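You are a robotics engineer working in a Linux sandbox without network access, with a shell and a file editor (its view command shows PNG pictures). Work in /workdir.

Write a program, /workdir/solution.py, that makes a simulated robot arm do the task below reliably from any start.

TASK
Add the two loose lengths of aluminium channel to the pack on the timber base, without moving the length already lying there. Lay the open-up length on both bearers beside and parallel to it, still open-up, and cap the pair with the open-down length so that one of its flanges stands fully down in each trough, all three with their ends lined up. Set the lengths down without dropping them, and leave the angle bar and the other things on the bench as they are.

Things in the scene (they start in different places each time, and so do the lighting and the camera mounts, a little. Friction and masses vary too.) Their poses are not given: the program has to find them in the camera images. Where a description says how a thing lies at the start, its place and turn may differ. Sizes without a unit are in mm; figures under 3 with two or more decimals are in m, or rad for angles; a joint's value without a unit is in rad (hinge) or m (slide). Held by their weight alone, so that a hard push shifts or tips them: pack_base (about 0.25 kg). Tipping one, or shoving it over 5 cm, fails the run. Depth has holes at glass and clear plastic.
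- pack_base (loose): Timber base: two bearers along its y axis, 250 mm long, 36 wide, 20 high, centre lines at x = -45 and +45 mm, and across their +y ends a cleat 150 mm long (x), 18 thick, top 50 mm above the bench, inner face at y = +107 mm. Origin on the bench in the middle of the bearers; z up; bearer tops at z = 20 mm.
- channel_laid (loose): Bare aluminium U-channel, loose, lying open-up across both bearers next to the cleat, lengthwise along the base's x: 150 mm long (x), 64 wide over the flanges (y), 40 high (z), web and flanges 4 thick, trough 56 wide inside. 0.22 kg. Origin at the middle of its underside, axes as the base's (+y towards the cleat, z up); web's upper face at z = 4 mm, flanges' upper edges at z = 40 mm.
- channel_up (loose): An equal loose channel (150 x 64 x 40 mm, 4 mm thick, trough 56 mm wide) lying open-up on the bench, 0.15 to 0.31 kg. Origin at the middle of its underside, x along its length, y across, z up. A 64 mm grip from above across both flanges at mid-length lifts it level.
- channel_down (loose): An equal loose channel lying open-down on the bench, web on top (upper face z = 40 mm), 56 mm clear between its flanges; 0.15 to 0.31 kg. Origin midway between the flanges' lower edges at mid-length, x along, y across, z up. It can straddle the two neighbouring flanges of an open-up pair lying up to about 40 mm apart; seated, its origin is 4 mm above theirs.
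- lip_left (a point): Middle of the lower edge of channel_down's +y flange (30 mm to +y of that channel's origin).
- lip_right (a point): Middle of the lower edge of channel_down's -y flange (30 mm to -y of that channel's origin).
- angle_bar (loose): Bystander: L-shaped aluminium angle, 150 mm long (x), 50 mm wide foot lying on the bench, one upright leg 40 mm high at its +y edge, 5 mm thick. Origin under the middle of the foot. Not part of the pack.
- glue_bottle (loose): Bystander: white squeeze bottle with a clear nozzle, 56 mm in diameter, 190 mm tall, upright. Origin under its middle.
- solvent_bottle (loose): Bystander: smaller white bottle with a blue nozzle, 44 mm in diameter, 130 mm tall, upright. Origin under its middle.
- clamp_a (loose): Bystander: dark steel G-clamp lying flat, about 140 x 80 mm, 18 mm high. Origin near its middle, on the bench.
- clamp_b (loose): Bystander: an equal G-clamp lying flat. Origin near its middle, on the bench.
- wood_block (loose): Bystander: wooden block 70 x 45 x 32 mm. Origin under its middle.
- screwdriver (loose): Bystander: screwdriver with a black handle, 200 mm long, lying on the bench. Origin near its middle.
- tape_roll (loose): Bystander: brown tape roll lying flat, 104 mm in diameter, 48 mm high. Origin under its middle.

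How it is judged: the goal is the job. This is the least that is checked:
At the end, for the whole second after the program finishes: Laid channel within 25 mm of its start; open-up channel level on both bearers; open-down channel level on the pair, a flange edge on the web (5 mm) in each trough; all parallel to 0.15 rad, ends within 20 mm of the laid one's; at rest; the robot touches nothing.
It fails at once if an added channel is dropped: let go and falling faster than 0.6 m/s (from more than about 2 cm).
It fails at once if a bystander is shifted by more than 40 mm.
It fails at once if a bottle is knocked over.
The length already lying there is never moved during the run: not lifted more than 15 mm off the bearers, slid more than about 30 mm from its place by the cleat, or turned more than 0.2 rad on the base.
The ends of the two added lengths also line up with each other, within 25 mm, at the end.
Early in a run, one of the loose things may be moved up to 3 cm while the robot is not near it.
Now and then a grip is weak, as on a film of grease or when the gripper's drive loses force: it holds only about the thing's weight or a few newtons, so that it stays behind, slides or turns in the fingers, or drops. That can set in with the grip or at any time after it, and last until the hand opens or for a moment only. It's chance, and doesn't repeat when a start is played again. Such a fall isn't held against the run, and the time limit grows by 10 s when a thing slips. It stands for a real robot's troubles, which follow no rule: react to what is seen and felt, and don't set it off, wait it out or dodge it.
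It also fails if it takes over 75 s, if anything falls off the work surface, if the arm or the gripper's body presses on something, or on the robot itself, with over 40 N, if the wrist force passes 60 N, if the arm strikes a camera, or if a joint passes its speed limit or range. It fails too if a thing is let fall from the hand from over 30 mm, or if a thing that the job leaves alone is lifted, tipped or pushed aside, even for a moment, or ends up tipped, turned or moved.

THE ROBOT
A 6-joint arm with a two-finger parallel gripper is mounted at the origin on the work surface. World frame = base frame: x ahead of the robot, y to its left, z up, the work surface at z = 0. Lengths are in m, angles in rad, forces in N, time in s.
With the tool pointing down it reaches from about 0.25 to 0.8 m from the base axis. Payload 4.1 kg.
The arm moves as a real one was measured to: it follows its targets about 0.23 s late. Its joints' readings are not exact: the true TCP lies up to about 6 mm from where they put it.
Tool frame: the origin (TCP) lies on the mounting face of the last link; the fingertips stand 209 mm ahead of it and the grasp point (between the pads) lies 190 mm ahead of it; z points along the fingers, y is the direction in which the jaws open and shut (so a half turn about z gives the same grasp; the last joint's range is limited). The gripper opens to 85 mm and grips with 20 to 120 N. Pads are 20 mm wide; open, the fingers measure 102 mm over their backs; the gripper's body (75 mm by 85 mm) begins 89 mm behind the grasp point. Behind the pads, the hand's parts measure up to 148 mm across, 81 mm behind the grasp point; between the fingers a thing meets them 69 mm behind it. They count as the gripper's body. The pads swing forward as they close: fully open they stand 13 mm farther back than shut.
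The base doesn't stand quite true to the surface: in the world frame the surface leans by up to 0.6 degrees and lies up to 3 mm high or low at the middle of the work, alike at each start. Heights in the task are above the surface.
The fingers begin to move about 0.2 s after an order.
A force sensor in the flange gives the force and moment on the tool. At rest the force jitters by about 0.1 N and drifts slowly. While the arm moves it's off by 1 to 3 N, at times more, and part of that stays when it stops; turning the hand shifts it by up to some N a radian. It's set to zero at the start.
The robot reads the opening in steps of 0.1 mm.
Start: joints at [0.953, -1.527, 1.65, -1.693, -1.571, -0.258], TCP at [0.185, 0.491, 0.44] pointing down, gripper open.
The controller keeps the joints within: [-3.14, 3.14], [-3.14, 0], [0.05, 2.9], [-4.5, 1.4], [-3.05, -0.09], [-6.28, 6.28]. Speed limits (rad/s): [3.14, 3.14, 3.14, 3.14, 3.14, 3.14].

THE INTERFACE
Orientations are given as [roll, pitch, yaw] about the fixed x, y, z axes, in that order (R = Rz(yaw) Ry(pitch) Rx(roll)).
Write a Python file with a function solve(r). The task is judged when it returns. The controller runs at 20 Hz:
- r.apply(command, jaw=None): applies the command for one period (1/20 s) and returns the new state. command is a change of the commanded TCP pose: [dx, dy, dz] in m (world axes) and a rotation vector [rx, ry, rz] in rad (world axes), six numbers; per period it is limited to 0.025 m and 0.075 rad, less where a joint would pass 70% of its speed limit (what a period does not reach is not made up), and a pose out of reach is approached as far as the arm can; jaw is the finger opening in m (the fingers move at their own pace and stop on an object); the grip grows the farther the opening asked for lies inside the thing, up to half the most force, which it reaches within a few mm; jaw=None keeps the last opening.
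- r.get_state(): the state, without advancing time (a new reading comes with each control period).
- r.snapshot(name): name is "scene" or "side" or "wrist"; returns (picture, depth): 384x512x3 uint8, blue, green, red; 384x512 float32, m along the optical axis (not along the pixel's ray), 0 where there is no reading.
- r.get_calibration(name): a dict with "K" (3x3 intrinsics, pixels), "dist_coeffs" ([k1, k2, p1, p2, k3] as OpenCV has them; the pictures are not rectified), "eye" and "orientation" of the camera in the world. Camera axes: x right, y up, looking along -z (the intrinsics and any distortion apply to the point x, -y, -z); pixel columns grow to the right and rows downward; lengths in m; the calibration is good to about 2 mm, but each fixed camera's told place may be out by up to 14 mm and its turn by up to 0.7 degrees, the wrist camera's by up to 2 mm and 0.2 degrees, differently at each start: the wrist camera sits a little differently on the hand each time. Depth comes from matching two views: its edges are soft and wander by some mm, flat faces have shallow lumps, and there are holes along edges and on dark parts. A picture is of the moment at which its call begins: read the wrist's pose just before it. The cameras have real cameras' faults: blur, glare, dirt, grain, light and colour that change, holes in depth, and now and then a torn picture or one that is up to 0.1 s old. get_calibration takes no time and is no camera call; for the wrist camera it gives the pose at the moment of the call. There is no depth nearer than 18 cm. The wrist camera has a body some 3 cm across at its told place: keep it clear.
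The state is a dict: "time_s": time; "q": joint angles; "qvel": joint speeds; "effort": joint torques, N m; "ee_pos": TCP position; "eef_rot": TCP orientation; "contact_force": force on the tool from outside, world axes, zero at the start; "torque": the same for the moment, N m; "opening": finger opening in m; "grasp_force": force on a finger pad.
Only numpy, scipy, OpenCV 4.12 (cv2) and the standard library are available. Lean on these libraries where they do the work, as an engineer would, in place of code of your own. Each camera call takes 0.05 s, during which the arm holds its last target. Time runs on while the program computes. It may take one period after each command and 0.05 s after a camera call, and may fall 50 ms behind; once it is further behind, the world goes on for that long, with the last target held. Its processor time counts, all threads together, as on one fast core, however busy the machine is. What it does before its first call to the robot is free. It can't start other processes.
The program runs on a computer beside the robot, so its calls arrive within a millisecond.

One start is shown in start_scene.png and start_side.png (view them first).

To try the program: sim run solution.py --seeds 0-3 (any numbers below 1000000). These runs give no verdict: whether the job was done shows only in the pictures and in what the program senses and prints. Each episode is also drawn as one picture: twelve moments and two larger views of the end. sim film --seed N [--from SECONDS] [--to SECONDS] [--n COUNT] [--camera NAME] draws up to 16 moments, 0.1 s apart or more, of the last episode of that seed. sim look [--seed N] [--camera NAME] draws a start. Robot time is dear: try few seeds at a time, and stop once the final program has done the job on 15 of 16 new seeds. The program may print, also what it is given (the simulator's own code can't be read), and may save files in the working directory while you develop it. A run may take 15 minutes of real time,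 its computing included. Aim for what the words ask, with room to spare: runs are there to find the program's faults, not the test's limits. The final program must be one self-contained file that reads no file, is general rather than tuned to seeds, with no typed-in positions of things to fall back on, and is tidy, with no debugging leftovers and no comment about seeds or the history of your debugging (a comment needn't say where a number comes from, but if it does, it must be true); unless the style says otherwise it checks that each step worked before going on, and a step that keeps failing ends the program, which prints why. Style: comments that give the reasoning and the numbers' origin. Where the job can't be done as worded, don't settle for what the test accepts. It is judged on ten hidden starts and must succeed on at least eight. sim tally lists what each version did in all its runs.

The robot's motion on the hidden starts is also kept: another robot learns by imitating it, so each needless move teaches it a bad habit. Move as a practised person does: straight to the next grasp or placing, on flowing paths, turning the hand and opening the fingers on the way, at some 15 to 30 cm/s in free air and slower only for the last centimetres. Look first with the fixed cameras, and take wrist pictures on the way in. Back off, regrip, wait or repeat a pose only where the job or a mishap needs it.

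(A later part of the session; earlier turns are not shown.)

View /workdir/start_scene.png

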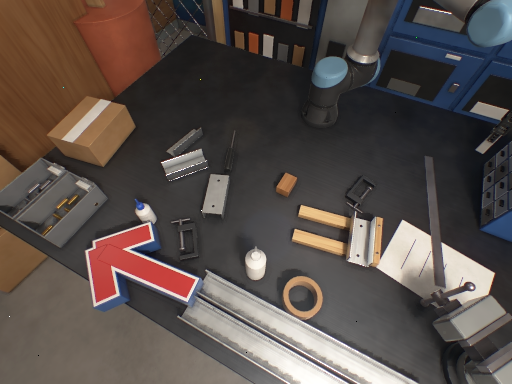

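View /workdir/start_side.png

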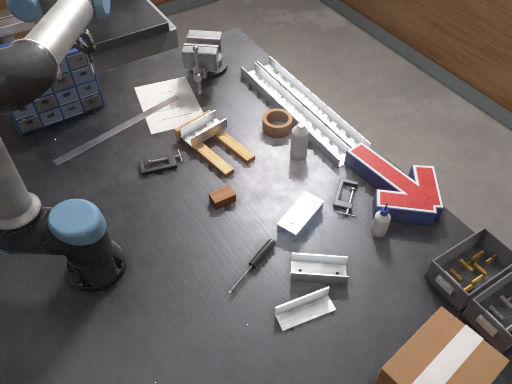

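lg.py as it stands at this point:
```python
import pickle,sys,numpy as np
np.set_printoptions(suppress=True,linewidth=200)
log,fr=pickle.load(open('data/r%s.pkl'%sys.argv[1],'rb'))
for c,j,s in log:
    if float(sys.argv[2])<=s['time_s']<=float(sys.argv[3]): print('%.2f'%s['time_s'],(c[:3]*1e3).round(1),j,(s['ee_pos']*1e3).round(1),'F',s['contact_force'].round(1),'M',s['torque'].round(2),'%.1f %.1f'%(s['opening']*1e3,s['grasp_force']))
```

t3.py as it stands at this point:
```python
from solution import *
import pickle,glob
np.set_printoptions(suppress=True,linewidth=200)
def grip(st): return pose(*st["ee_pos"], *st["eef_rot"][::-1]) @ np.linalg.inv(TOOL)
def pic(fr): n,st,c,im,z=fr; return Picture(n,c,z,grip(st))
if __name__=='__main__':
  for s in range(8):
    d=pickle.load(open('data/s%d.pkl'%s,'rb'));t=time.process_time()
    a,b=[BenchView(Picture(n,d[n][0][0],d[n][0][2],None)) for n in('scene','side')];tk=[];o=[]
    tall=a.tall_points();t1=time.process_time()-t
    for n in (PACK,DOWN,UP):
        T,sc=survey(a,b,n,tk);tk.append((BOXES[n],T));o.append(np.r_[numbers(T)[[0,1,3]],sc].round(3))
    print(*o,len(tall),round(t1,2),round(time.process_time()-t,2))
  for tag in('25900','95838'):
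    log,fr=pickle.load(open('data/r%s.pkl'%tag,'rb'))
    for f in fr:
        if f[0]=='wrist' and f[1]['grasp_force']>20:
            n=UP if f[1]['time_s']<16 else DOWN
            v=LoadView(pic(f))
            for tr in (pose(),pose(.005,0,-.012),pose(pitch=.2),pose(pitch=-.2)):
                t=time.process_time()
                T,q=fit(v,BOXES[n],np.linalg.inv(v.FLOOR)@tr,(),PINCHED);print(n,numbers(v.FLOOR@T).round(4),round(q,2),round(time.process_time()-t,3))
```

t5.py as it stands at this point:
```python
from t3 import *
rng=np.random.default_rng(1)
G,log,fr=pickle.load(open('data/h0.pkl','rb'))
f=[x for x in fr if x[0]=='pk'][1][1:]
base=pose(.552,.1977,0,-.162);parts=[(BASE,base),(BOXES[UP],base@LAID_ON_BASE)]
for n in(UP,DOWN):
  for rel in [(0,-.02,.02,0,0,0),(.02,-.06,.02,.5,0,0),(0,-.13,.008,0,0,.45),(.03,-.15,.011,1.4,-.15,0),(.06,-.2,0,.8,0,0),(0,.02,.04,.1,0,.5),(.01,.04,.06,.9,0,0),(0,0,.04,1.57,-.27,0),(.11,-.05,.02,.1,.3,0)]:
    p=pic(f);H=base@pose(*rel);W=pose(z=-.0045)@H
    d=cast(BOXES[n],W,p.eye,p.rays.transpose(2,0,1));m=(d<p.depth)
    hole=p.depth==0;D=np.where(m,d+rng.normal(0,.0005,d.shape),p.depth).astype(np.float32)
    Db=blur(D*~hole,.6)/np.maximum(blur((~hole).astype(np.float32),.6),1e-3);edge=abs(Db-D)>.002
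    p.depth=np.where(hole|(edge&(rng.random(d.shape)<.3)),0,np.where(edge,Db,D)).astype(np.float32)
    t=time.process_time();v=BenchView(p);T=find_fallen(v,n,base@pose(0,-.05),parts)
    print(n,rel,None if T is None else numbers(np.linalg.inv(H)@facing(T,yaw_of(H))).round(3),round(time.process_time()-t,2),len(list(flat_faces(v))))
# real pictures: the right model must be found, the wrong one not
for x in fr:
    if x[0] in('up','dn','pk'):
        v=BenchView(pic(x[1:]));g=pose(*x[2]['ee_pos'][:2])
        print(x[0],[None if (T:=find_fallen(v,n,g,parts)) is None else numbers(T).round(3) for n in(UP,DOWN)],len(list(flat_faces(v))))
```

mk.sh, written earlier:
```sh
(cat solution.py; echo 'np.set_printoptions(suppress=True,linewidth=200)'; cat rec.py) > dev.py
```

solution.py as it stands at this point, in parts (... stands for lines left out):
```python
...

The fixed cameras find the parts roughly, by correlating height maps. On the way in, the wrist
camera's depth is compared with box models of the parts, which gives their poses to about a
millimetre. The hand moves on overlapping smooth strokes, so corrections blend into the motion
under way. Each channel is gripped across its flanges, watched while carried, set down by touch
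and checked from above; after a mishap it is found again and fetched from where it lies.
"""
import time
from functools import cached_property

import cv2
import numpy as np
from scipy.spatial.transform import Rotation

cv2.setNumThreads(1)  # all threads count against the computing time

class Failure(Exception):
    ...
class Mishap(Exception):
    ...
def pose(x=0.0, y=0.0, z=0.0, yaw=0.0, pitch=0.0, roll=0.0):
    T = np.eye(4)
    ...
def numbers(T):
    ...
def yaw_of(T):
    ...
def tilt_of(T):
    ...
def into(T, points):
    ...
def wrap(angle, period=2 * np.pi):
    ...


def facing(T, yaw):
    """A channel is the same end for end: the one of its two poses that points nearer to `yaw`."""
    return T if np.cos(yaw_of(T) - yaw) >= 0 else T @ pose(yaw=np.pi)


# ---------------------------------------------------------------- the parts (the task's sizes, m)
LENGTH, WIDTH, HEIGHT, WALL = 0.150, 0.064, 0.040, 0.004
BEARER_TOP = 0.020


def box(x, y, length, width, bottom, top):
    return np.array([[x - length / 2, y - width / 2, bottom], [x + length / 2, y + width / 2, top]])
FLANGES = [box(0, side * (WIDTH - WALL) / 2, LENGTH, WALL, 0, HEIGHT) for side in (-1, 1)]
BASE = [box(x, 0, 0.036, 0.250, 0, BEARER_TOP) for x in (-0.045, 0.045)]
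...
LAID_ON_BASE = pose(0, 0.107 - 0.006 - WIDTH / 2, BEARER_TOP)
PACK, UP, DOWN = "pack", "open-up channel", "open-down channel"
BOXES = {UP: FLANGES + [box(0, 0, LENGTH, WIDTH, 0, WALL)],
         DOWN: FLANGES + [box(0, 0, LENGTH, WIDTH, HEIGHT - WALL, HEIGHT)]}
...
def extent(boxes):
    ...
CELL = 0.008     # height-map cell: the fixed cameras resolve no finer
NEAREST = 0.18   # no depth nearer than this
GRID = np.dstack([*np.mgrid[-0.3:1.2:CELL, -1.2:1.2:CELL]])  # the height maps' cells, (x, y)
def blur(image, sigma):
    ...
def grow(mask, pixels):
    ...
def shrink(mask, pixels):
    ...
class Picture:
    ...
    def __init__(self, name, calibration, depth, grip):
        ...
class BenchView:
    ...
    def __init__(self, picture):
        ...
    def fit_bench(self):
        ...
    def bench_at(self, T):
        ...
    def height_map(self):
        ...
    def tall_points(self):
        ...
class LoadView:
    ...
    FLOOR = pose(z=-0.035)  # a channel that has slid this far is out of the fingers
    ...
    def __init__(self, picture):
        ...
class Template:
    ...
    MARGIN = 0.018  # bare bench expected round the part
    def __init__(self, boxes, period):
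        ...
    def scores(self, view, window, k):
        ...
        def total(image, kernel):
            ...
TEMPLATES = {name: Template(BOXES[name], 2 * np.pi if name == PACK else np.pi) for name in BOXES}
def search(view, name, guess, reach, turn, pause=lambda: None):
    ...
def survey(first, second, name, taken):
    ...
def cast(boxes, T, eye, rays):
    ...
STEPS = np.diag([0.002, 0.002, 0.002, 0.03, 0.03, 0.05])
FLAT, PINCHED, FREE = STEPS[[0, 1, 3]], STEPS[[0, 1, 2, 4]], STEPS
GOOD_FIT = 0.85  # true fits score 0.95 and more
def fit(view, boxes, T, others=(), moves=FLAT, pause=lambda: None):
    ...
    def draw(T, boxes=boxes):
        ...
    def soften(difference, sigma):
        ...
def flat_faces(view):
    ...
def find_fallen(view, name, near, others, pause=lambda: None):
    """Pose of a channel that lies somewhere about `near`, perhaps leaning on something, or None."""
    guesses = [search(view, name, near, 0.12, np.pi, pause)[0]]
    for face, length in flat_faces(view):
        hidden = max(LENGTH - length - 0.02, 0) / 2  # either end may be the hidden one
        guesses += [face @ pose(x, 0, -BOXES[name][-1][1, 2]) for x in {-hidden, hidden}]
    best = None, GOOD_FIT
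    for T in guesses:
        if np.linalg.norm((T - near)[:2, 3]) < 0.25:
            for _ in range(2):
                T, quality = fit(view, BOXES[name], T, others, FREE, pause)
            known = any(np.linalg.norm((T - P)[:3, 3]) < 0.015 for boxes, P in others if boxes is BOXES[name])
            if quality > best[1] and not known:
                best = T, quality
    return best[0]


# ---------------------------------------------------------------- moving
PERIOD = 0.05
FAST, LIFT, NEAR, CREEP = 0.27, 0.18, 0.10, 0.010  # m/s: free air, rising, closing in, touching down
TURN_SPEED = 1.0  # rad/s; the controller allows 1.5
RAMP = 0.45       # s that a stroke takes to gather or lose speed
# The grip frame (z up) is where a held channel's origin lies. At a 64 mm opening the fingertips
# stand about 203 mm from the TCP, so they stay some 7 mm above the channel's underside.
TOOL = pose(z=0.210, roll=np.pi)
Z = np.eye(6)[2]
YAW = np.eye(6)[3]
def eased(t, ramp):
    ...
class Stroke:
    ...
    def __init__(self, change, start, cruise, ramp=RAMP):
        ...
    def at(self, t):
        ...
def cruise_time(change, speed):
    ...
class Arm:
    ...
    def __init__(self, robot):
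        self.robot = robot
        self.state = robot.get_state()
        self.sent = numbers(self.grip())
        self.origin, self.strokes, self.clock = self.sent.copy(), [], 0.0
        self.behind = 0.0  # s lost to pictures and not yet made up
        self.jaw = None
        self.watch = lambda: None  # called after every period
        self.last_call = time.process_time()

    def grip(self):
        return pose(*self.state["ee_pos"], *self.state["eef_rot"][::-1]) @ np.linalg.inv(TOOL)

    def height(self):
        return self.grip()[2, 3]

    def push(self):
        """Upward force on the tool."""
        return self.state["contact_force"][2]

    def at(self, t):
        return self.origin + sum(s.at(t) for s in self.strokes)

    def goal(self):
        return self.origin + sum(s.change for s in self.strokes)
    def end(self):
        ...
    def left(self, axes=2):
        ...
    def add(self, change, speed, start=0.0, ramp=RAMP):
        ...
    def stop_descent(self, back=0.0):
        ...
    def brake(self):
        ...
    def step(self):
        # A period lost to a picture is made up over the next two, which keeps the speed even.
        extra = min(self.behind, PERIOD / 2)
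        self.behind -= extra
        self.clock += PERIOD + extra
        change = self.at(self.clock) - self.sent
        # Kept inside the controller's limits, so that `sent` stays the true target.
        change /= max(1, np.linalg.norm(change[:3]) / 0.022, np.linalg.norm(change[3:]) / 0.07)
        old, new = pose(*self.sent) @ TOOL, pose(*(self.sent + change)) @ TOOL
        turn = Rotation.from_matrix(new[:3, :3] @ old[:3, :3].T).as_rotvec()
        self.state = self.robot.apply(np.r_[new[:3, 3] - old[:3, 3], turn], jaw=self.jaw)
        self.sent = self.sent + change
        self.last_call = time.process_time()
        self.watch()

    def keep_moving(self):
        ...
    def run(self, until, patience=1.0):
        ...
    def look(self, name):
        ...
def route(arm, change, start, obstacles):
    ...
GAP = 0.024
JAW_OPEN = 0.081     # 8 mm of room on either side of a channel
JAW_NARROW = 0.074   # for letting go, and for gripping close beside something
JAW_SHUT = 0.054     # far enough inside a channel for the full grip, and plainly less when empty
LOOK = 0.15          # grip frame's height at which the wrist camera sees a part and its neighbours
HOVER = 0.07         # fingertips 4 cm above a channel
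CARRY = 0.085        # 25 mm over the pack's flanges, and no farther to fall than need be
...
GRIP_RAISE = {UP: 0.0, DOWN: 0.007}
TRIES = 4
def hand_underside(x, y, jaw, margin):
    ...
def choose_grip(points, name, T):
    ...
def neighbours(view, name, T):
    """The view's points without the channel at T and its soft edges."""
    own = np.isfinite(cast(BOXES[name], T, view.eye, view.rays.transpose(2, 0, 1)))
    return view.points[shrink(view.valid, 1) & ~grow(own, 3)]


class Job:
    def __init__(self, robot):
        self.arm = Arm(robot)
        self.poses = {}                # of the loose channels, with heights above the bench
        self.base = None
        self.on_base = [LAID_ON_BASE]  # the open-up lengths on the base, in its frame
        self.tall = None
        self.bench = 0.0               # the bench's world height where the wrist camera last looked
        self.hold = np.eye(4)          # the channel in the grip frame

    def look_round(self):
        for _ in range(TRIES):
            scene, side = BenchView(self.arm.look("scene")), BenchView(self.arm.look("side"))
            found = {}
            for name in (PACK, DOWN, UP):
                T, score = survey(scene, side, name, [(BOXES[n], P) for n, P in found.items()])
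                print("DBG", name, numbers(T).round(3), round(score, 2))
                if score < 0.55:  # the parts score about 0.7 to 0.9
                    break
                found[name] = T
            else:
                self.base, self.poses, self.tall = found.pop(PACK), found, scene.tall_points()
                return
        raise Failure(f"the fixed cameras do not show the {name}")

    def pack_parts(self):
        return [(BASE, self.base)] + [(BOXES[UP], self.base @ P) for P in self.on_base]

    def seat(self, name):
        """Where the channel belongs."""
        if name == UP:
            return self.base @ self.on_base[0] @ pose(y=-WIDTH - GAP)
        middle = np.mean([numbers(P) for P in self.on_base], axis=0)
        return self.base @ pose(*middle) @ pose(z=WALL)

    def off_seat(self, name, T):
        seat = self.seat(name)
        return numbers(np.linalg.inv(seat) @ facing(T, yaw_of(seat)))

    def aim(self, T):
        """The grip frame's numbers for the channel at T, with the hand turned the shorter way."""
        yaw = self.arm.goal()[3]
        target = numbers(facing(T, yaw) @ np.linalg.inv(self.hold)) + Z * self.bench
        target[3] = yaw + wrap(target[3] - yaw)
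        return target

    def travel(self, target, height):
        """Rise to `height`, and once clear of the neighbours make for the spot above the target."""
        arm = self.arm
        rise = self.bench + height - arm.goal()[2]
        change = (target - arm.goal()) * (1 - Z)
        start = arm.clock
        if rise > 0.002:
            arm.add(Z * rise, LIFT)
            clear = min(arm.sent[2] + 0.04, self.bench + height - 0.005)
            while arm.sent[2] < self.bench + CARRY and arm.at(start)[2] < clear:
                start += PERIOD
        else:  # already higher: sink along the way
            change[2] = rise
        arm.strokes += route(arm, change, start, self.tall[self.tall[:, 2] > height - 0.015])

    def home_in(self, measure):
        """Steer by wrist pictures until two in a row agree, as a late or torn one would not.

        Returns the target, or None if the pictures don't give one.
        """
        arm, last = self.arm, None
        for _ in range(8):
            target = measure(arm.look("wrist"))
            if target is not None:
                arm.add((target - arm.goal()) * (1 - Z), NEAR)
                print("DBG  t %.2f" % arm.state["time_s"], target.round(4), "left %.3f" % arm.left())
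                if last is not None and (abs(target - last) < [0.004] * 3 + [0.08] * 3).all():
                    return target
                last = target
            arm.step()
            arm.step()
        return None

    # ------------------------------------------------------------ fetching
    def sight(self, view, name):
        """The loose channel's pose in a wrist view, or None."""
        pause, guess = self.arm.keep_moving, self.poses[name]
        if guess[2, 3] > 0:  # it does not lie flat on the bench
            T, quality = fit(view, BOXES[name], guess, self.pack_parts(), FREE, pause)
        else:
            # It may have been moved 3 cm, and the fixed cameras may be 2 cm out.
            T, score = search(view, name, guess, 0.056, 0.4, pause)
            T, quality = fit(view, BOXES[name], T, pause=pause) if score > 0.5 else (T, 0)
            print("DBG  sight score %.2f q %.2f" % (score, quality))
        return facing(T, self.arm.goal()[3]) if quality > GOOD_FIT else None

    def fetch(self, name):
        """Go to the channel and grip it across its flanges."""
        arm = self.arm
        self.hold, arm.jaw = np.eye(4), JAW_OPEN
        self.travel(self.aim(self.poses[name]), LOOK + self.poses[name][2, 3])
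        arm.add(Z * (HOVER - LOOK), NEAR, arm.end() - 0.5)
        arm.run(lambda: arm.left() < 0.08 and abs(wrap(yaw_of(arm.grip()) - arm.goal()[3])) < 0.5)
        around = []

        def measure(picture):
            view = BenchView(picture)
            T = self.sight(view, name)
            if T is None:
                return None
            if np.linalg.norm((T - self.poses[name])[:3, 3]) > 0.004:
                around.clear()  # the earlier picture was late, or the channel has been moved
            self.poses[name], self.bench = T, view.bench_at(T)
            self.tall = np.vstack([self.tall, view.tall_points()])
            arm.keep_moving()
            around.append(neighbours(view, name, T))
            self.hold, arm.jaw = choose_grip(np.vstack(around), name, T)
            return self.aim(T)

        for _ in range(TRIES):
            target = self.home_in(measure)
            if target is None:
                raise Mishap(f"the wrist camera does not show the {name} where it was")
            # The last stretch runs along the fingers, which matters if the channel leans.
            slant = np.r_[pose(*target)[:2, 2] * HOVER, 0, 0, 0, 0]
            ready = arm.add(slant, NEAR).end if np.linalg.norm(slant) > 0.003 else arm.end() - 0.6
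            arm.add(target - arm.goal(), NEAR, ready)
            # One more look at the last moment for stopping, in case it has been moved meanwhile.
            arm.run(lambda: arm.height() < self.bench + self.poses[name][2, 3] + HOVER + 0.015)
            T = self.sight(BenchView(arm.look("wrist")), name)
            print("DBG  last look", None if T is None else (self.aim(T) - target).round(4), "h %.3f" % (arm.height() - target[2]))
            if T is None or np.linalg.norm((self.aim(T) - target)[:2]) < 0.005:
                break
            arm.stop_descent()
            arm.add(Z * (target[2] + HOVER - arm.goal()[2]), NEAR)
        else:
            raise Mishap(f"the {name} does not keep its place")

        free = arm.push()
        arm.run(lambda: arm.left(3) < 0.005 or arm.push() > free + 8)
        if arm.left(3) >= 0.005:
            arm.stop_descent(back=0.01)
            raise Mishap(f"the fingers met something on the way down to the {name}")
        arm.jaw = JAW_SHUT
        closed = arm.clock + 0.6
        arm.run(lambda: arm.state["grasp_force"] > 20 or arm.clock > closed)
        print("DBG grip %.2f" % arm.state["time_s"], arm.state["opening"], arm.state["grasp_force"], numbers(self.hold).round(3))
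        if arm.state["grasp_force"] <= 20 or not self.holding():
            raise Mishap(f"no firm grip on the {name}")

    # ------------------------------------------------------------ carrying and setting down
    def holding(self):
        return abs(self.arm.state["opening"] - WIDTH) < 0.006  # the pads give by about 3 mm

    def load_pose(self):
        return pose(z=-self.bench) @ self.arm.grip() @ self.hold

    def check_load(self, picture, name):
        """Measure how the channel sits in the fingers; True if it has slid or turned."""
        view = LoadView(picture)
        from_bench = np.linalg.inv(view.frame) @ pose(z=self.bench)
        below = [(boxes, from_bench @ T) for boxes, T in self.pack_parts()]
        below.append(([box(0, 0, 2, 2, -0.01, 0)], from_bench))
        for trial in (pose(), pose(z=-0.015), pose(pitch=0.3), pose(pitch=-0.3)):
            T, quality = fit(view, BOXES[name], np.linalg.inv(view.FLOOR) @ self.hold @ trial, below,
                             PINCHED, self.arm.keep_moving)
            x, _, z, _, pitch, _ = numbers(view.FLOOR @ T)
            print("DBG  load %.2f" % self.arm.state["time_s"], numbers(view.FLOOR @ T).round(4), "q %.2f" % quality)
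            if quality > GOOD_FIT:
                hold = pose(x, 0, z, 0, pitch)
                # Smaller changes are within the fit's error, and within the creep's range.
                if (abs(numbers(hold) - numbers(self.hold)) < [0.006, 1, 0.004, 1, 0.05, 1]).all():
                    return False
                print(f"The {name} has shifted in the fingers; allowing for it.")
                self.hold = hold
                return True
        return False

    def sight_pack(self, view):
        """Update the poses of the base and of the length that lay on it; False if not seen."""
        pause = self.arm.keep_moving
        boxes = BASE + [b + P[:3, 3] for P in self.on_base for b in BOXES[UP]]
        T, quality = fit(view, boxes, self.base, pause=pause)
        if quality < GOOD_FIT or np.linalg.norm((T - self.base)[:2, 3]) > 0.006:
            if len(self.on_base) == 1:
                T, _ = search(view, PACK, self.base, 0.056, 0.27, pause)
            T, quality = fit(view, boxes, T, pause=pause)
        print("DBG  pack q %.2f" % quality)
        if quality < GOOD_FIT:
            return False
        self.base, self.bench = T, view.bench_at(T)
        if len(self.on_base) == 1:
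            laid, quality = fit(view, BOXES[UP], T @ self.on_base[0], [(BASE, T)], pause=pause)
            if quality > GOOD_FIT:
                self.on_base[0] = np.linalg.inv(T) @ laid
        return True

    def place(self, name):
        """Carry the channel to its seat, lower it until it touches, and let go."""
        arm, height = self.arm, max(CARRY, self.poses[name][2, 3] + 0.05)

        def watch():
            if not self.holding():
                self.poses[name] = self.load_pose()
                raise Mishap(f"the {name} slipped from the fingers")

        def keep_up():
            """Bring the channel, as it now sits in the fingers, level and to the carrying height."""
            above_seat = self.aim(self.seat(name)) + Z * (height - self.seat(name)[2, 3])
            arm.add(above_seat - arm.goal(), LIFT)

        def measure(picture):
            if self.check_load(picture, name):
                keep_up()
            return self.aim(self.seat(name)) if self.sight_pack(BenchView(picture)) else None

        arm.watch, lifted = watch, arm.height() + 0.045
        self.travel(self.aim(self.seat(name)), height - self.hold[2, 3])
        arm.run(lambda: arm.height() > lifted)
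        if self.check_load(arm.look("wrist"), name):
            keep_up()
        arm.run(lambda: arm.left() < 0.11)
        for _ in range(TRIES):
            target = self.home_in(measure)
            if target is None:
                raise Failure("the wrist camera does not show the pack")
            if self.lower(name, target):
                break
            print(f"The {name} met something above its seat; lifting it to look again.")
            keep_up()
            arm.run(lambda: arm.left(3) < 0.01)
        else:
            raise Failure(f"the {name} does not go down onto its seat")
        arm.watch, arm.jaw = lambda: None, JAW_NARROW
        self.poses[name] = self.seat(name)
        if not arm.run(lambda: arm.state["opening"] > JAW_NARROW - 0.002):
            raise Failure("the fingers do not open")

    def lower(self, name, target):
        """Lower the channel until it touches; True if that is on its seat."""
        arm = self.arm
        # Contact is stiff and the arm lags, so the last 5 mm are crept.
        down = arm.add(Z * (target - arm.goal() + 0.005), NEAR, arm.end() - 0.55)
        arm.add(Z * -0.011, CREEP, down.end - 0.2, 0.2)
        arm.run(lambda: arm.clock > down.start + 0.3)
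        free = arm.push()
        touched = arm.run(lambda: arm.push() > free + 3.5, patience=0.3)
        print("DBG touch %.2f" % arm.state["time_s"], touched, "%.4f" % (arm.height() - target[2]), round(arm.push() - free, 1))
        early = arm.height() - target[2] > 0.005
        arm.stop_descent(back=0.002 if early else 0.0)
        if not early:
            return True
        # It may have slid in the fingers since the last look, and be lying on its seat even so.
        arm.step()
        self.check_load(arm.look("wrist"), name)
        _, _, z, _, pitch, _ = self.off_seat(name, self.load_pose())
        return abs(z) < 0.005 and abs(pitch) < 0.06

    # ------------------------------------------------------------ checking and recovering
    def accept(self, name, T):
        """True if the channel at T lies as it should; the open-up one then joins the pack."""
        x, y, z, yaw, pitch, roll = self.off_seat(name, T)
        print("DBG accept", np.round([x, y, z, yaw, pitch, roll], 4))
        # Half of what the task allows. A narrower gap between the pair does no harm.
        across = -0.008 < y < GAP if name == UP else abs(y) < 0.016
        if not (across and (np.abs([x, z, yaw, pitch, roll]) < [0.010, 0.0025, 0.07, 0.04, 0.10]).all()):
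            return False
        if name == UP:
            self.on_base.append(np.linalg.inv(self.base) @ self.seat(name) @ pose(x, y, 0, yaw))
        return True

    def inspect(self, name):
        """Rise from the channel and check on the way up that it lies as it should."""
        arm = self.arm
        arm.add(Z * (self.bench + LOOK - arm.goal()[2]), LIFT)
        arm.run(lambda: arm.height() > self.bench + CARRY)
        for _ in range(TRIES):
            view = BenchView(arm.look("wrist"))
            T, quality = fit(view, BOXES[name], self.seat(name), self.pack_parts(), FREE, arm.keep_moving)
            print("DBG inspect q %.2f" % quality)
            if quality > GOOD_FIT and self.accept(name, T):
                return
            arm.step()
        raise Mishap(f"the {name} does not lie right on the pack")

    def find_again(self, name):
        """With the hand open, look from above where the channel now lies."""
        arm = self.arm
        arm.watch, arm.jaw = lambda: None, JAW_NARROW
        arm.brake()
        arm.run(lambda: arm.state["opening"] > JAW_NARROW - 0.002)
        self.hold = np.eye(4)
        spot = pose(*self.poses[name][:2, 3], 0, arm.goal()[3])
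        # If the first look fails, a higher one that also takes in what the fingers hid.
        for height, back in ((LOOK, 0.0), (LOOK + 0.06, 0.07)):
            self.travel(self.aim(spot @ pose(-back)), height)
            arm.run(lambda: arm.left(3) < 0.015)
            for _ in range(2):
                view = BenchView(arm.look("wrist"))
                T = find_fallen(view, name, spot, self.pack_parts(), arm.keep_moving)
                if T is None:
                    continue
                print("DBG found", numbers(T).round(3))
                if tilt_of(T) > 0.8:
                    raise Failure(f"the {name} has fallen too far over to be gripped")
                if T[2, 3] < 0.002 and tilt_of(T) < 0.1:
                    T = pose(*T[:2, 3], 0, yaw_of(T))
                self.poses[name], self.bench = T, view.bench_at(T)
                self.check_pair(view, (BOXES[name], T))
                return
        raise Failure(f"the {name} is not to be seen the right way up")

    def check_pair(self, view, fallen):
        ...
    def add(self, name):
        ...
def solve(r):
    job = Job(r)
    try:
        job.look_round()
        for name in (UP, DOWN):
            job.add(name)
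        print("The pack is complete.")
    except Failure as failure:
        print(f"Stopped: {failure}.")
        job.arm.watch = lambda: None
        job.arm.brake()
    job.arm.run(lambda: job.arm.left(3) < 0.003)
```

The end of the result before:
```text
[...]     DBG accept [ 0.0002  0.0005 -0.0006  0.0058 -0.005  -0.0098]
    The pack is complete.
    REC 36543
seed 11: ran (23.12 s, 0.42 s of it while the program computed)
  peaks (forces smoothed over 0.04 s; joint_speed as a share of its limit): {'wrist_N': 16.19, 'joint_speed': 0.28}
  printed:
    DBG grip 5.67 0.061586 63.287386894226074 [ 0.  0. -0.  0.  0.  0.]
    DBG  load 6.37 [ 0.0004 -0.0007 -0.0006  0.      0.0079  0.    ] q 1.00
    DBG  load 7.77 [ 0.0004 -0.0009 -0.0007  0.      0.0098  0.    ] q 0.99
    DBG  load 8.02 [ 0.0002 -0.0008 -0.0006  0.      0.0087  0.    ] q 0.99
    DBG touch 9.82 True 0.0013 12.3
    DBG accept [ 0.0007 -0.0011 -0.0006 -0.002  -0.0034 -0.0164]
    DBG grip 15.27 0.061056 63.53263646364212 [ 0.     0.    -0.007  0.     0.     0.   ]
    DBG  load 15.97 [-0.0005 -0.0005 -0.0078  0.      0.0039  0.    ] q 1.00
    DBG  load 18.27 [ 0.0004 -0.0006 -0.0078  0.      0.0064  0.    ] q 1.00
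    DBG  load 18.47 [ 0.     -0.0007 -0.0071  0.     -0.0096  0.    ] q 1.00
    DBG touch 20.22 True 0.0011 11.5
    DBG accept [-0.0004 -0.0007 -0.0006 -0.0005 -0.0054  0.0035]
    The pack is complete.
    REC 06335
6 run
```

```bash
cd /workdir; python3 lg.py 92218 5.9 7.6; sim film --seed 9 --from 6.0 --to 7.5 --n 16 --camera wrist; ls pics/*_9.png
```

View /workdir/pics/part_2_9.png

```text
5.94 [0. 0. 0.] 0.054 [ 403.3 -377.2  210.1] F [-0.1  1.1 -0.7] M [ 0.01 -0.01 -0.02] 75.0 0.0
5.99 [0. 0. 0.] 0.054 [ 403.3 -377.2  210. ] F [-0.   1.1 -0.5] M [ 0.01  0.   -0.02] 67.6 0.0
6.04 [0. 0. 0.] 0.054 [ 403.5 -377.3  210.4] F [1.1 0.2 5.7] M [-0.07 -0.19 -0.02] 61.6 65.6
6.09 [0.  0.  0.1] 0.054 [ 403.5 -377.4  210.6] F [-0.5  2.4 11.6] M [ 0.42  0.2  -0.02] 61.6 66.7
6.14 [0.  0.  0.7] 0.054 [ 403.5 -377.4  210.6] F [-0.8  2.6 11.3] M [ 0.46  0.2  -0.02] 61.6 66.7
6.19 [0.  0.  1.7] 0.054 [ 403.5 -377.4  210.6] F [0.  1.6 8.7] M [ 0.16 -0.02 -0.01] 61.6 66.5
6.24 [0. 0. 3.] 0.054 [ 403.5 -377.3  210.6] F [ 0.4 -0.   2.1] M [-0.22 -0.18 -0.02] 61.6 65.9
6.29 [ 0.  -0.   4.5] 0.054 [ 403.3 -377.2  210.8] F [-0.   1.4 -2.6] M [ 0.08 -0.15 -0.02] 63.3 20.9
6.34 [0. 0. 6.] 0.054 [ 403.3 -377.1  211.8] F [-0.3  0.8 -2.8] M [ 0.02 -0.03 -0.02] 63.3 19.3
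6.39 [0.  0.  7.3] 0.054 [ 403.3 -377.1  213.9] F [-0.3  1.1 -3. ] M [ 0.02 -0.03 -0.01] 63.3 18.3
6.44 [0.  0.  8.3] 0.054 [ 403.3 -377.2  217. ] F [-0.2  0.7 -2.9] M [ 0.02 -0.02 -0.  ] 63.3 16.8
6.49 [0.  0.  8.9] 0.054 [ 403.3 -377.2  221.3] F [ 1.2  1.6 -2.3] M [0.02 0.02 0.01] 63.3 15.1
6.54 [0.  0.2 9. ] 0.054 [ 403.4 -377.3  226.8] F [ 0.6  2.1 -2.5] M [ 0.01  0.04 -0.02] 63.3 13.2
6.59 [0.1 1.  8.6] 0.054 [ 403.4 -377.3  233.3] F [-0.   2.  -1.9] M [ 0.04 -0.06 -0.02] 63.3 11.4
6.64 [0.1 2.6 7.8] 0.054 [ 403.5 -377.3  240.5] F [-0.4  1.7 -1.9] M [-0.01  0.11 -0.01] 62.8 14.2
6.69 [0.3 4.5 6.6] 0.054 [ 403.5 -377.1  248.1] F [-0.5 -1.1 -1.1] M [-0.3   0.1  -0.02] 57.6 0.0
6.74 [0.4 6.6 5. ] 0.074 [ 403.6 -376.1  256. ] F [-0.2  0.5 -0.8] M [-0.04 -0.01 -0.02] 54.1 0.0
6.79 [0.3 5.7 4.3] 0.074 [ 403.8 -374.2  263.6] F [-0.4  0.6 -0.7] M [-0.08 -0.   -0.03] 54.0 0.0
6.84 [0.2 4.2 3.2] 0.074 [ 404.  -371.2  270.6] F [-0.1  0.7 -0.3] M [-0.04  0.   -0.01] 54.0 0.0
6.89 [0.1 2.5 1.9] 0.074 [ 404.2 -367.4  276.8] F [ 0.2  0.9 -0.5] M [ 0.01  0.   -0.  ] 54.0 0.0
6.94 [0.1 1.1 0.8] 0.074 [ 404.4 -363.3  282.2] F [-0.3  0.1  0.3] M [ 0.04  0.01 -0.01] 60.0 0.0
6.99 [0.  0.2 0.1] 0.074 [ 404.6 -359.5  286.7] F [-1.1  1.3  0.4] M [ 0.06 -0.01 -0.02] 67.4 0.0
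7.04 [0. 0. 0.] 0.074 [ 404.8 -356.4  290.1] F [-0.5  1.3 -0.3] M [ 0.08 -0.02 -0.01] 73.6 0.0
7.09 [-0.  -0.2  0.1] 0.074 [ 404.9 -354.   292.6] F [ 0.2  1.3 -0.1] M [ 0.07 -0.    0.  ] 74.0 0.0
7.14 [-0.1 -1.   0.7] 0.074 [ 404.9 -352.3  294.3] F [-0.1  1.2 -0.3] M [ 0.07 -0.01 -0.01] 74.0 0.0
7.19 [-0.1 -2.4  1.7] 0.074 [ 405.  -351.1  295.5] F [ 0.5  0.8 -0.8] M [ 0.07 -0.   -0.01] 74.0 0.0
7.24 [-0.2 -3.6  3. ] 0.074 [ 405.  -350.7  296.5] F [-0.1  1.7 -1.3] M [ 0.08 -0.   -0.  ] 74.0 0.0
7.29 [-0.3 -4.4  4.5] 0.074 [ 404.9 -351.1  297.6] F [ 0.2  1.6 -1.2] M [ 0.08 -0.01 -0.01] 74.0 0.0
7.34 [-0.3 -4.6  6. ] 0.074 [ 404.8 -352.3  299.2] F [ 0.1  1.3 -0.7] M [ 0.08 -0.01 -0.03] 74.0 0.0
7.39 [-0.3 -4.4  7.3] 0.074 [ 404.7 -354.4  301.6] F [-0.6  1.5 -0.6] M [ 0.07 -0.01 -0.01] 74.0 0.0
7.44 [-0.2 -3.7  8.2] 0.074 [ 404.6 -357.3  304.9] F [-0.4  1.7 -1.2] M [ 0.05 -0.   -0.02] 74.0 0.0
7.49 [-0.2 -2.6  8.1] 0.074 [ 404.4 -360.6  309.3] F [-0.8  1.  -1.3] M [ 0.03 -0.01 -0.02] 74.0 0.0
7.54 [-0.1 -1.2  7.2] 0.074 [ 404.3 -364.2  314.7] F [-0.4  1.1 -1.2] M [ 0.01 -0.   -0.02] 74.0 0.0
7.59 [-0.  -0.2  5.8] 0.074 [ 404.1 -367.5  320.9] F [-0.8  0.9 -1. ] M [-0.02  0.01 -0.01] 74.0 0.0
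picture: /workdir/pics/part_2_9.png
pics/film_23_9.png
pics/part_2_9.png
```

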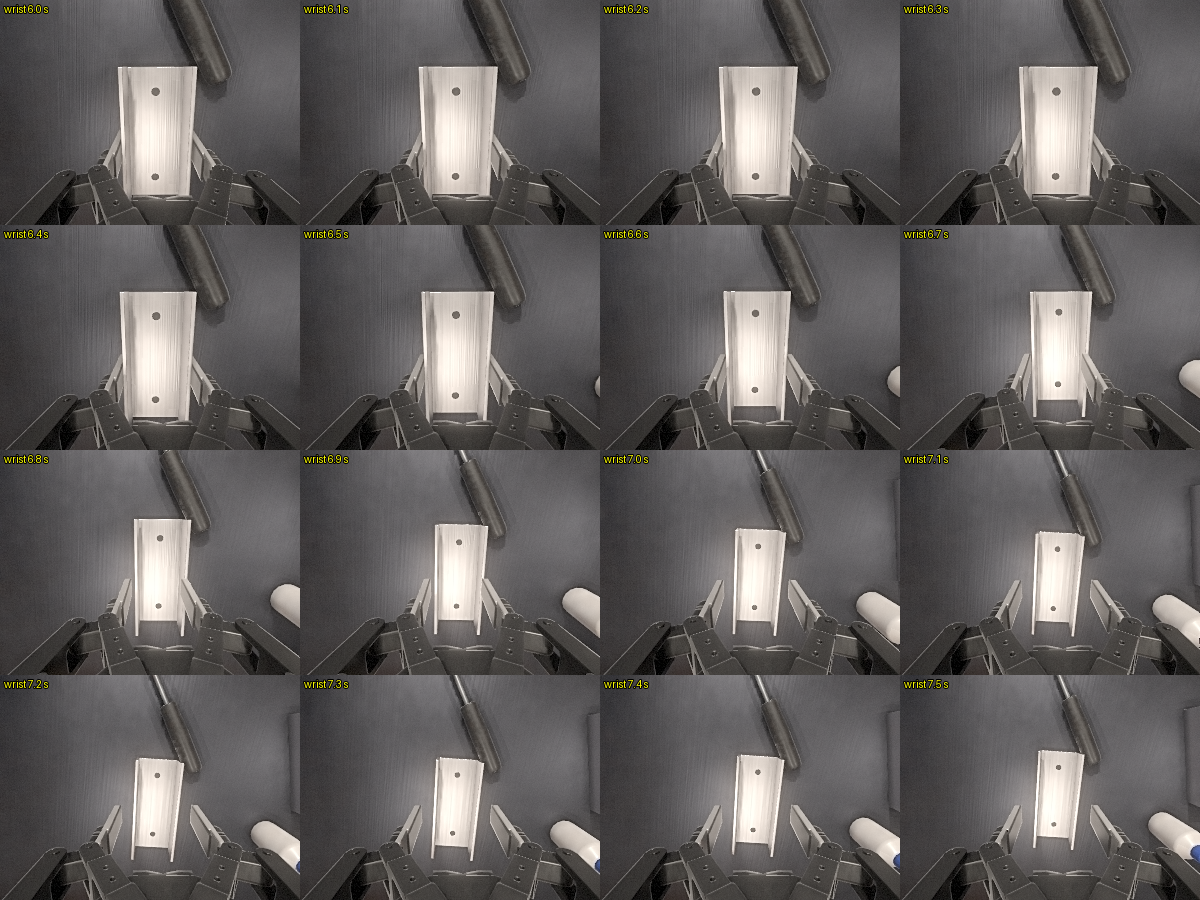

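```bash
cd /workdir; cat > e3.py <<'E'
exec(open('ed.py').read())
rep('''            known = any(np.linalg.norm((T - P)[:3, 3]) < 0.015 for boxes, P in others if boxes is BOXES[name])
            if quality > best[1] and not known:
''','''            known = any(boxes is BOXES[name] and np.linalg.norm((T - P)[:3, 3]) < 0.015
                        for boxes, P in others)
            # A model sunk into the bench could pass for the angle bar or for any flat top.
            lowest = T[2, 3] - abs(T[2, :2]) @ extent(BOXES[name])
            if quality > best[1] and not known and lowest > -0.005 and tilt_of(T) < 0.8:
''')
rep('''                if tilt_of(T) > 0.8:
                    raise Failure(f"the {name} has fallen too far over to be gripped")
''','')
rep('''    def push(self):
        """Upward force on the tool."""
        return self.state["contact_force"][2]
''','''    def bumped(self, force):
        """True if the upward force has just risen by `force`, or by twice that in two seconds.

        The sensor's offset wanders by some newtons as the arm moves, so only changes count.
        """
        pushes = list(self.pushes)
        return pushes[-1] > min(np.median(pushes[-10:]) + force, np.median(pushes) + 2 * force)
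''')
rep("        self.jaw = None\n","        self.jaw = None\n        self.pushes = deque([0.0], maxlen=40)\n")
rep("        self.sent = self.sent + change\n",'        self.sent = self.sent + change\n        self.pushes.append(self.state["contact_force"][2])\n')
rep("import time\n","import time\nfrom collections import deque\n")
rep('''        free = arm.push()
        arm.run(lambda: arm.left(3) < 0.005 or arm.push() > free + 8)
''','''        arm.run(lambda: arm.left(3) < 0.005 or arm.bumped(5.0))
''')
rep('''arm.state["grasp_force"] > 20 or arm.clock''','''self.firm() or arm.clock''')
rep('''if arm.state["grasp_force"] <= 20 or not self.holding():''','''if not (self.firm() and self.holding()):''')
rep('''    def load_pose(self):''','''    def firm(self):
        return self.arm.state["grasp_force"] > 40  # a sound grip reads about 60 N

    def load_pose(self):''')
between("    def place(self","    # ------------------------------------------------------------ checking",'''    def place(self, name):
        """Carry the channel to its seat, lower it until it touches, and let go."""
        arm, start = self.arm, self.poses[name]
        height = max(CARRY, start[2, 3] + 0.05)

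        def watch():
            if not self.holding():
                self.poses[name] = self.load_pose()
                raise Mishap(f"the {name} slipped from the fingers")

        def keep_up():
            """Bring the channel, as it now sits in the fingers, level and to the carrying height."""
            above_seat = self.aim(self.seat(name)) + Z * (height - self.seat(name)[2, 3])
            arm.add(above_seat - arm.goal(), LIFT)

        def measure(picture):
            if self.check_load(picture, name):
                keep_up()
            return self.aim(self.seat(name)) if self.sight_pack(BenchView(picture)) else None

        arm.watch, lifted = watch, arm.height() + 0.045
        self.travel(self.aim(self.seat(name)), height - self.hold[2, 3])
        arm.run(lambda: arm.height() > lifted or not self.firm())
        if not self.firm() and arm.height() < lifted - 0.02:
            # Still over the place it came from, which is safer than carrying it on a weak grip.
            arm.brake()
            arm.run(lambda: arm.left(3) < 0.004)
            self.lower(name, start, careful=True)
            raise Mishap(f"the grip on the {name} went weak")
        while True:
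            if self.check_load(arm.look("wrist"), name):
                keep_up()
            arm.step()
            arm.run(lambda: arm.left() < 0.11 or not self.firm())
            if arm.left() < 0.11:
                break
        for _ in range(TRIES):
            if self.home_in(measure) is None:
                raise Failure("the wrist camera does not show the pack")
            if self.lower(name, self.seat(name), careful=not self.firm()):
                break
            print(f"The {name} met something above its seat; lifting it to look again.")
            keep_up()
            arm.run(lambda: arm.left(3) < 0.01)
        else:
            raise Failure(f"the {name} does not go down onto its seat")
        self.poses[name] = self.seat(name)
        self.let_go()

    def lower(self, name, rest, careful):
        """Lower the channel to the pose `rest` until it touches; True if it then lies there.

        Contact is stiff and the arm lags, so the last 5 mm are crept. A weak grip may let the
        channel touch at any height, so then (`careful`) the whole way is slow.
        """
        arm = self.arm
        if careful and self.check_load(arm.look("wrist"), name):
            arm.add((self.aim(rest) - arm.goal()) * (1 - Z), NEAR)
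        if careful:
            arm.add((self.aim(rest) - arm.goal()) * (1 - Z), NEAR)
        level = self.aim(rest)[2]
        down = arm.add(Z * min(level + 0.005 - arm.goal()[2], 0), WARY if careful else NEAR,
                       arm.end() - (0.2 if careful else 0.55))
        arm.add(Z * (level - 0.006 - arm.goal()[2]), CREEP, down.end - 0.2, 0.2)
        arm.run(lambda: arm.bumped(3.5) or not (careful or self.firm()), patience=0.3)
        print("DBG touch %.2f" % arm.state["time_s"], "%.4f" % (arm.height() - level), np.round(list(arm.pushes)[-4:], 1), careful)
        early, touched = arm.height() > level + 0.005, arm.bumped(3.5)
        arm.stop_descent(back=0.002 if early and touched else 0.0)
        if not early:
            return True
        arm.step()
        if not touched:
            return self.lower(name, rest, careful=True)
        # It may have slid in the fingers since the last look, and be lying in its place even so.
        self.check_load(arm.look("wrist"), name)
        _, _, z, _, pitch, _ = offset(rest, self.load_pose())
        return abs(z) < 0.005 and abs(pitch) < 0.06

    def let_go(self):
        arm = self.arm
        arm.watch, arm.jaw = lambda: None, JAW_NARROW
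        if not arm.run(lambda: arm.state["opening"] > JAW_NARROW - 0.002):
            raise Failure("the fingers do not open")

''')
rep('''        if careful and self.check_load(arm.look("wrist"), name):
            arm.add((self.aim(rest) - arm.goal()) * (1 - Z), NEAR)
        if careful:
''','''        if careful:
            self.check_load(arm.look("wrist"), name)
''')
between("    def off_seat(","    def aim(","")
rep("self.off_seat(name, T)","offset(self.seat(name), T)")
rep('''# ---------------------------------------------------------------- the parts''','''def offset(wanted, T):
    """How far a channel at T is from where it is wanted, as numbers() in that frame."""
    return numbers(np.linalg.inv(wanted) @ facing(T, yaw_of(wanted)))


# ---------------------------------------------------------------- the parts''')
rep('''        arm.watch, arm.jaw = lambda: None, JAW_NARROW
        arm.brake()
        arm.run(lambda: arm.state["opening"] > JAW_NARROW - 0.002)
''','''        arm.brake()
        self.let_go()
''')
rep('''FAST, LIFT, NEAR, CREEP = 0.27, 0.18, 0.10, 0.010  # m/s: free air, rising, closing in, touching down
''','''FAST, LIFT, NEAR = 0.27, 0.18, 0.10  # m/s: in free air, rising, closing in
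WARY, CREEP = 0.018, 0.010           # m/s: touching down costs about 1.6 N for each mm/s
''')
open('solution.py','w').write(s)
E
python3 e3.py; cat > t6.py <<'E'
from t3 import *
log,fr=pickle.load(open('data/r92218.pkl','rb'))
v=BenchView(pic(fr[-1]));print(numbers(find_fallen(v,UP,pose(.403,-.377),[])))
E
python3 t6.py; python3 t5.py | tail -9; sh mk.sh; sim run dev.py --seeds 12-19 > o.txt; grep -vE "DBG  (t |sight|pack|last|load)|DBG (pack|open|inspect)|drawn|printed" o.txt
```

```text
[ 0.41152618 -0.37388914  0.0000399  -1.46429966 -0.00143601  0.00382204]
pk [None, array([ 0.461, -0.064,  0.   , -1.695, -0.015,  0.011])] 4
pk [None, None] 3
pk [None, None] 4
up [array([ 0.606, -0.29 ,  0.   , -0.893,  0.001, -0.019]), None] 2
up [array([ 0.606, -0.29 , -0.   ,  2.25 ,  0.001,  0.021]), None] 2
up [array([ 0.607, -0.29 , -0.   , -0.889, -0.008,  0.003]), None] 2
dn [array([ 0.608, -0.289,  0.   ,  2.257,  0.003, -0.007]), array([ 0.46 , -0.059,  0.   , -1.699,  0.008,  0.009])] 2
dn [None, array([ 0.459, -0.059,  0.   , -1.685, -0.001, -0.021])] 2
dn [None, array([ 0.46 , -0.059,  0.   , -1.685,  0.002,  0.011])] 1
seed 12: ran (21.81 s, 0.46 s of it while the program computed)
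  peaks (forces smoothed over 0.04 s; joint_speed as a share of its limit): {'wrist_N': 15.27, 'joint_speed': 0.26}
    DBG grip 6.11 0.061374 65.07494513369491 [ 0.  0. -0.  0.  0.  0.]
    DBG touch 10.86 0.0008 [-1.3 -1.2 -1.3  8.2] False
    DBG accept [ 0.0011 -0.0003 -0.0007 -0.0016 -0.0025 -0.0243]
    DBG grip 15.16 0.061056 61.792211830616 [ 0.     0.    -0.007  0.     0.     0.   ]
    DBG touch 18.91 0.0006 [-1.9 -2.1 -1.7  7.3] False
    DBG accept [ 0.      0.0004 -0.0007 -0.0025 -0.0066 -0.0023]
    The pack is complete.
    REC 36654
seed 13: ran (20.83 s, 0.63 s of it while the program computed)
  peaks (forces smoothed over 0.04 s; joint_speed as a share of its limit): {'wrist_N': 14.37, 'joint_speed': 0.23}
    DBG grip 5.78 0.061586 64.20745139142817 [ 0.  0. -0.  0.  0.  0.]
    DBG touch 9.98 0.0006 [-1.9 -1.9 -1.8  8.8] False
    DBG accept [ 0.0011 -0.0022 -0.0001  0.0028  0.0024 -0.0285]
    DBG grip 14.13 0.061162 63.261389969347874 [ 0.     0.    -0.007  0.     0.     0.   ]
    DBG touch 17.93 0.0001 [-2.3 -2.1 -1.1  8. ] False
    DBG accept [-0.0003 -0.0011  0.0002 -0.0008 -0.008  -0.0029]
    The pack is complete.
    REC 94501
seed 14: ran (21.67 s, 0.38 s of it while the program computed)
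  peaks (forces smoothed over 0.04 s; joint_speed as a share of its limit): {'wrist_N': 16.91, 'joint_speed': 0.35}
    DBG grip 4.58 0.061586 62.779263246338814 [ 0.  0. -0.  0.  0.  0.]
    DBG touch 8.32 0.0013 [-2.8 -2.8 -2.9  1.2] False
    DBG accept [-0.     -0.0003 -0.0005  0.003   0.0028 -0.028 ]
    DBG grip 13.78 0.061056 62.975720129034016 [ 0.     0.    -0.007  0.     0.     0.   ]
    DBG touch 18.77 0.0007 [-2.8 -2.7 -2.5  2.7] False
    DBG accept [-0.0006  0.0003 -0.0007 -0.0061  0.0082 -0.0097]
    The pack is complete.
    REC 97972
seed 15: ran (21.43 s, 0.43 s of it while the program computed)
  peaks (forces smoothed over 0.04 s; joint_speed as a share of its limit): {'wrist_N': 13.89, 'joint_speed': 0.27}
    DBG grip 5.83 0.06148 64.11139011383057 [ 0.  0. -0.  0.  0.  0.]
    DBG touch 10.48 0.0007 [-2.2 -2.  -2.2  7.3] False
    DBG accept [-0.0001  0.0016 -0.0006  0.0001 -0.006  -0.0118]
    DBG grip 14.78 0.061056 63.15887810953427 [ 0.     0.    -0.007  0.     0.     0.   ]
    DBG touch 18.53 0.0000 [-1.1 -1.  -0.4  9.6] False
    DBG accept [ 0.0003  0.0018 -0.0008  0.0043 -0.0087 -0.0094]
    The pack is complete.
    REC 04806
seed 16: ran (15.9 s, 0.4 s of it while the program computed)
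  peaks (forces smoothed over 0.04 s; joint_speed as a share of its limit): {'wrist_N': 1.35, 'joint_speed': 0.52}
    Mishap: there is no room for the fingers beside the open-up channel.
    DBG at 3.55
    DBG found [ 0.813  0.065 -0.002  1.535 -0.008  0.027]
    DBG accept [ 0.253  -0.1749 -0.02    1.3862  0.      0.    ]
    Mishap: there is no room for the fingers beside the open-up channel.
    DBG at 5.55
    DBG found [ 0.881  0.159 -0.003  1.572  0.003  0.037]
    DBG accept [ 0.3341 -0.0918 -0.02    1.4237  0.      0.    ]
    Mishap: the wrist camera does not show the open-up channel where it was.
    DBG at 8.7
    Stopped: the open-up channel is not to be seen the right way up.
    REC 14613
seed 17: ran (31.38 s, 0.38 s of it while the program computed)
  peaks (forces smoothed over 0.04 s; joint_speed as a share of its limit): {'wrist_N': 19.64, 'joint_speed': 0.32}
    DBG grip 4.98 0.061586 63.532704014796764 [ 0.  0. -0.  0.  0.  0.]
    DBG touch 9.08 0.0005 [-2.7 -2.8  0.7  5.4] False
    DBG accept [-0.0005 -0.0003 -0.0006 -0.0062  0.0071 -0.0143]
    DBG grip 14.43 0.061056 62.95282858656719 [ 0.     0.    -0.007  0.     0.     0.   ]
    DBG touch 19.78 0.0049 [-2.  -1.9  0.2  7. ] True
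    Mishap: the grip on the open-down channel went weak.
    DBG at 19.7833
    DBG found [ 0.522 -0.25   0.     2.839 -0.001  0.003]
    DBG accept [ 0.0186 -0.5914 -0.024  -0.2962  0.      0.    ]
    DBG grip 23.73 0.061056 62.98937348439722 [ 0.     0.    -0.007  0.     0.     0.   ]
    DBG touch 28.48 0.0001 [-1.7 -1.7 -2.1  4.8] False
    DBG accept [-0.0004 -0.0003 -0.0005 -0.0002 -0.0097 -0.0124]
    The pack is complete.
    REC 12940
seed 18: ran (24.3 s, 0.35 s of it while the program computed)
  peaks (forces smoothed over 0.04 s; joint_speed as a share of its limit): {'wrist_N': 17.75, 'joint_speed': 0.22}
    DBG grip 5.70 0.061374 64.9005830171518 [ 0.  0. -0.  0.  0.  0.]
    DBG touch 10.60 0.0006 [-1.9 -2.  -2.   5. ] False
    DBG accept [ 0.0007 -0.0002 -0.0002 -0.0053  0.0031 -0.0044]
    DBG grip 16.25 0.061162 60.815782248973846 [ 0.     0.    -0.007  0.     0.     0.   ]
    DBG touch 21.40 0.0009 [-1.6 -1.7 -0.7  1.9] False
    DBG accept [-0.0004 -0.0005 -0.0007  0.0021 -0.0072 -0.0087]
    The pack is complete.
    REC 34915
seed 19: ran (20.99 s, 0.34 s of it while the program computed)
  peaks (forces smoothed over 0.04 s; joint_speed as a share of its limit): {'wrist_N': 19.9, 'joint_speed': 0.44}
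    DBG grip 5.74 0.061586 63.97794485092163 [ 0.  0. -0.  0.  0.  0.]
    DBG touch 10.29 0.0007 [-3.  -2.9 -3.   8.4] False
    DBG accept [-0.0001 -0.0017 -0.      0.0032 -0.0014 -0.0248]
    DBG grip 14.44 0.061268 59.54919846766363 [ 0.     0.    -0.007  0.     0.     0.   ]
    DBG touch 18.09 0.0010 [-2.1 -2.  -2.3  7.8] False
    DBG accept [-0.0011 -0.0011 -0.0005  0.0028  0.0019 -0.0051]
    The pack is complete.
    REC 33876
8 run
```

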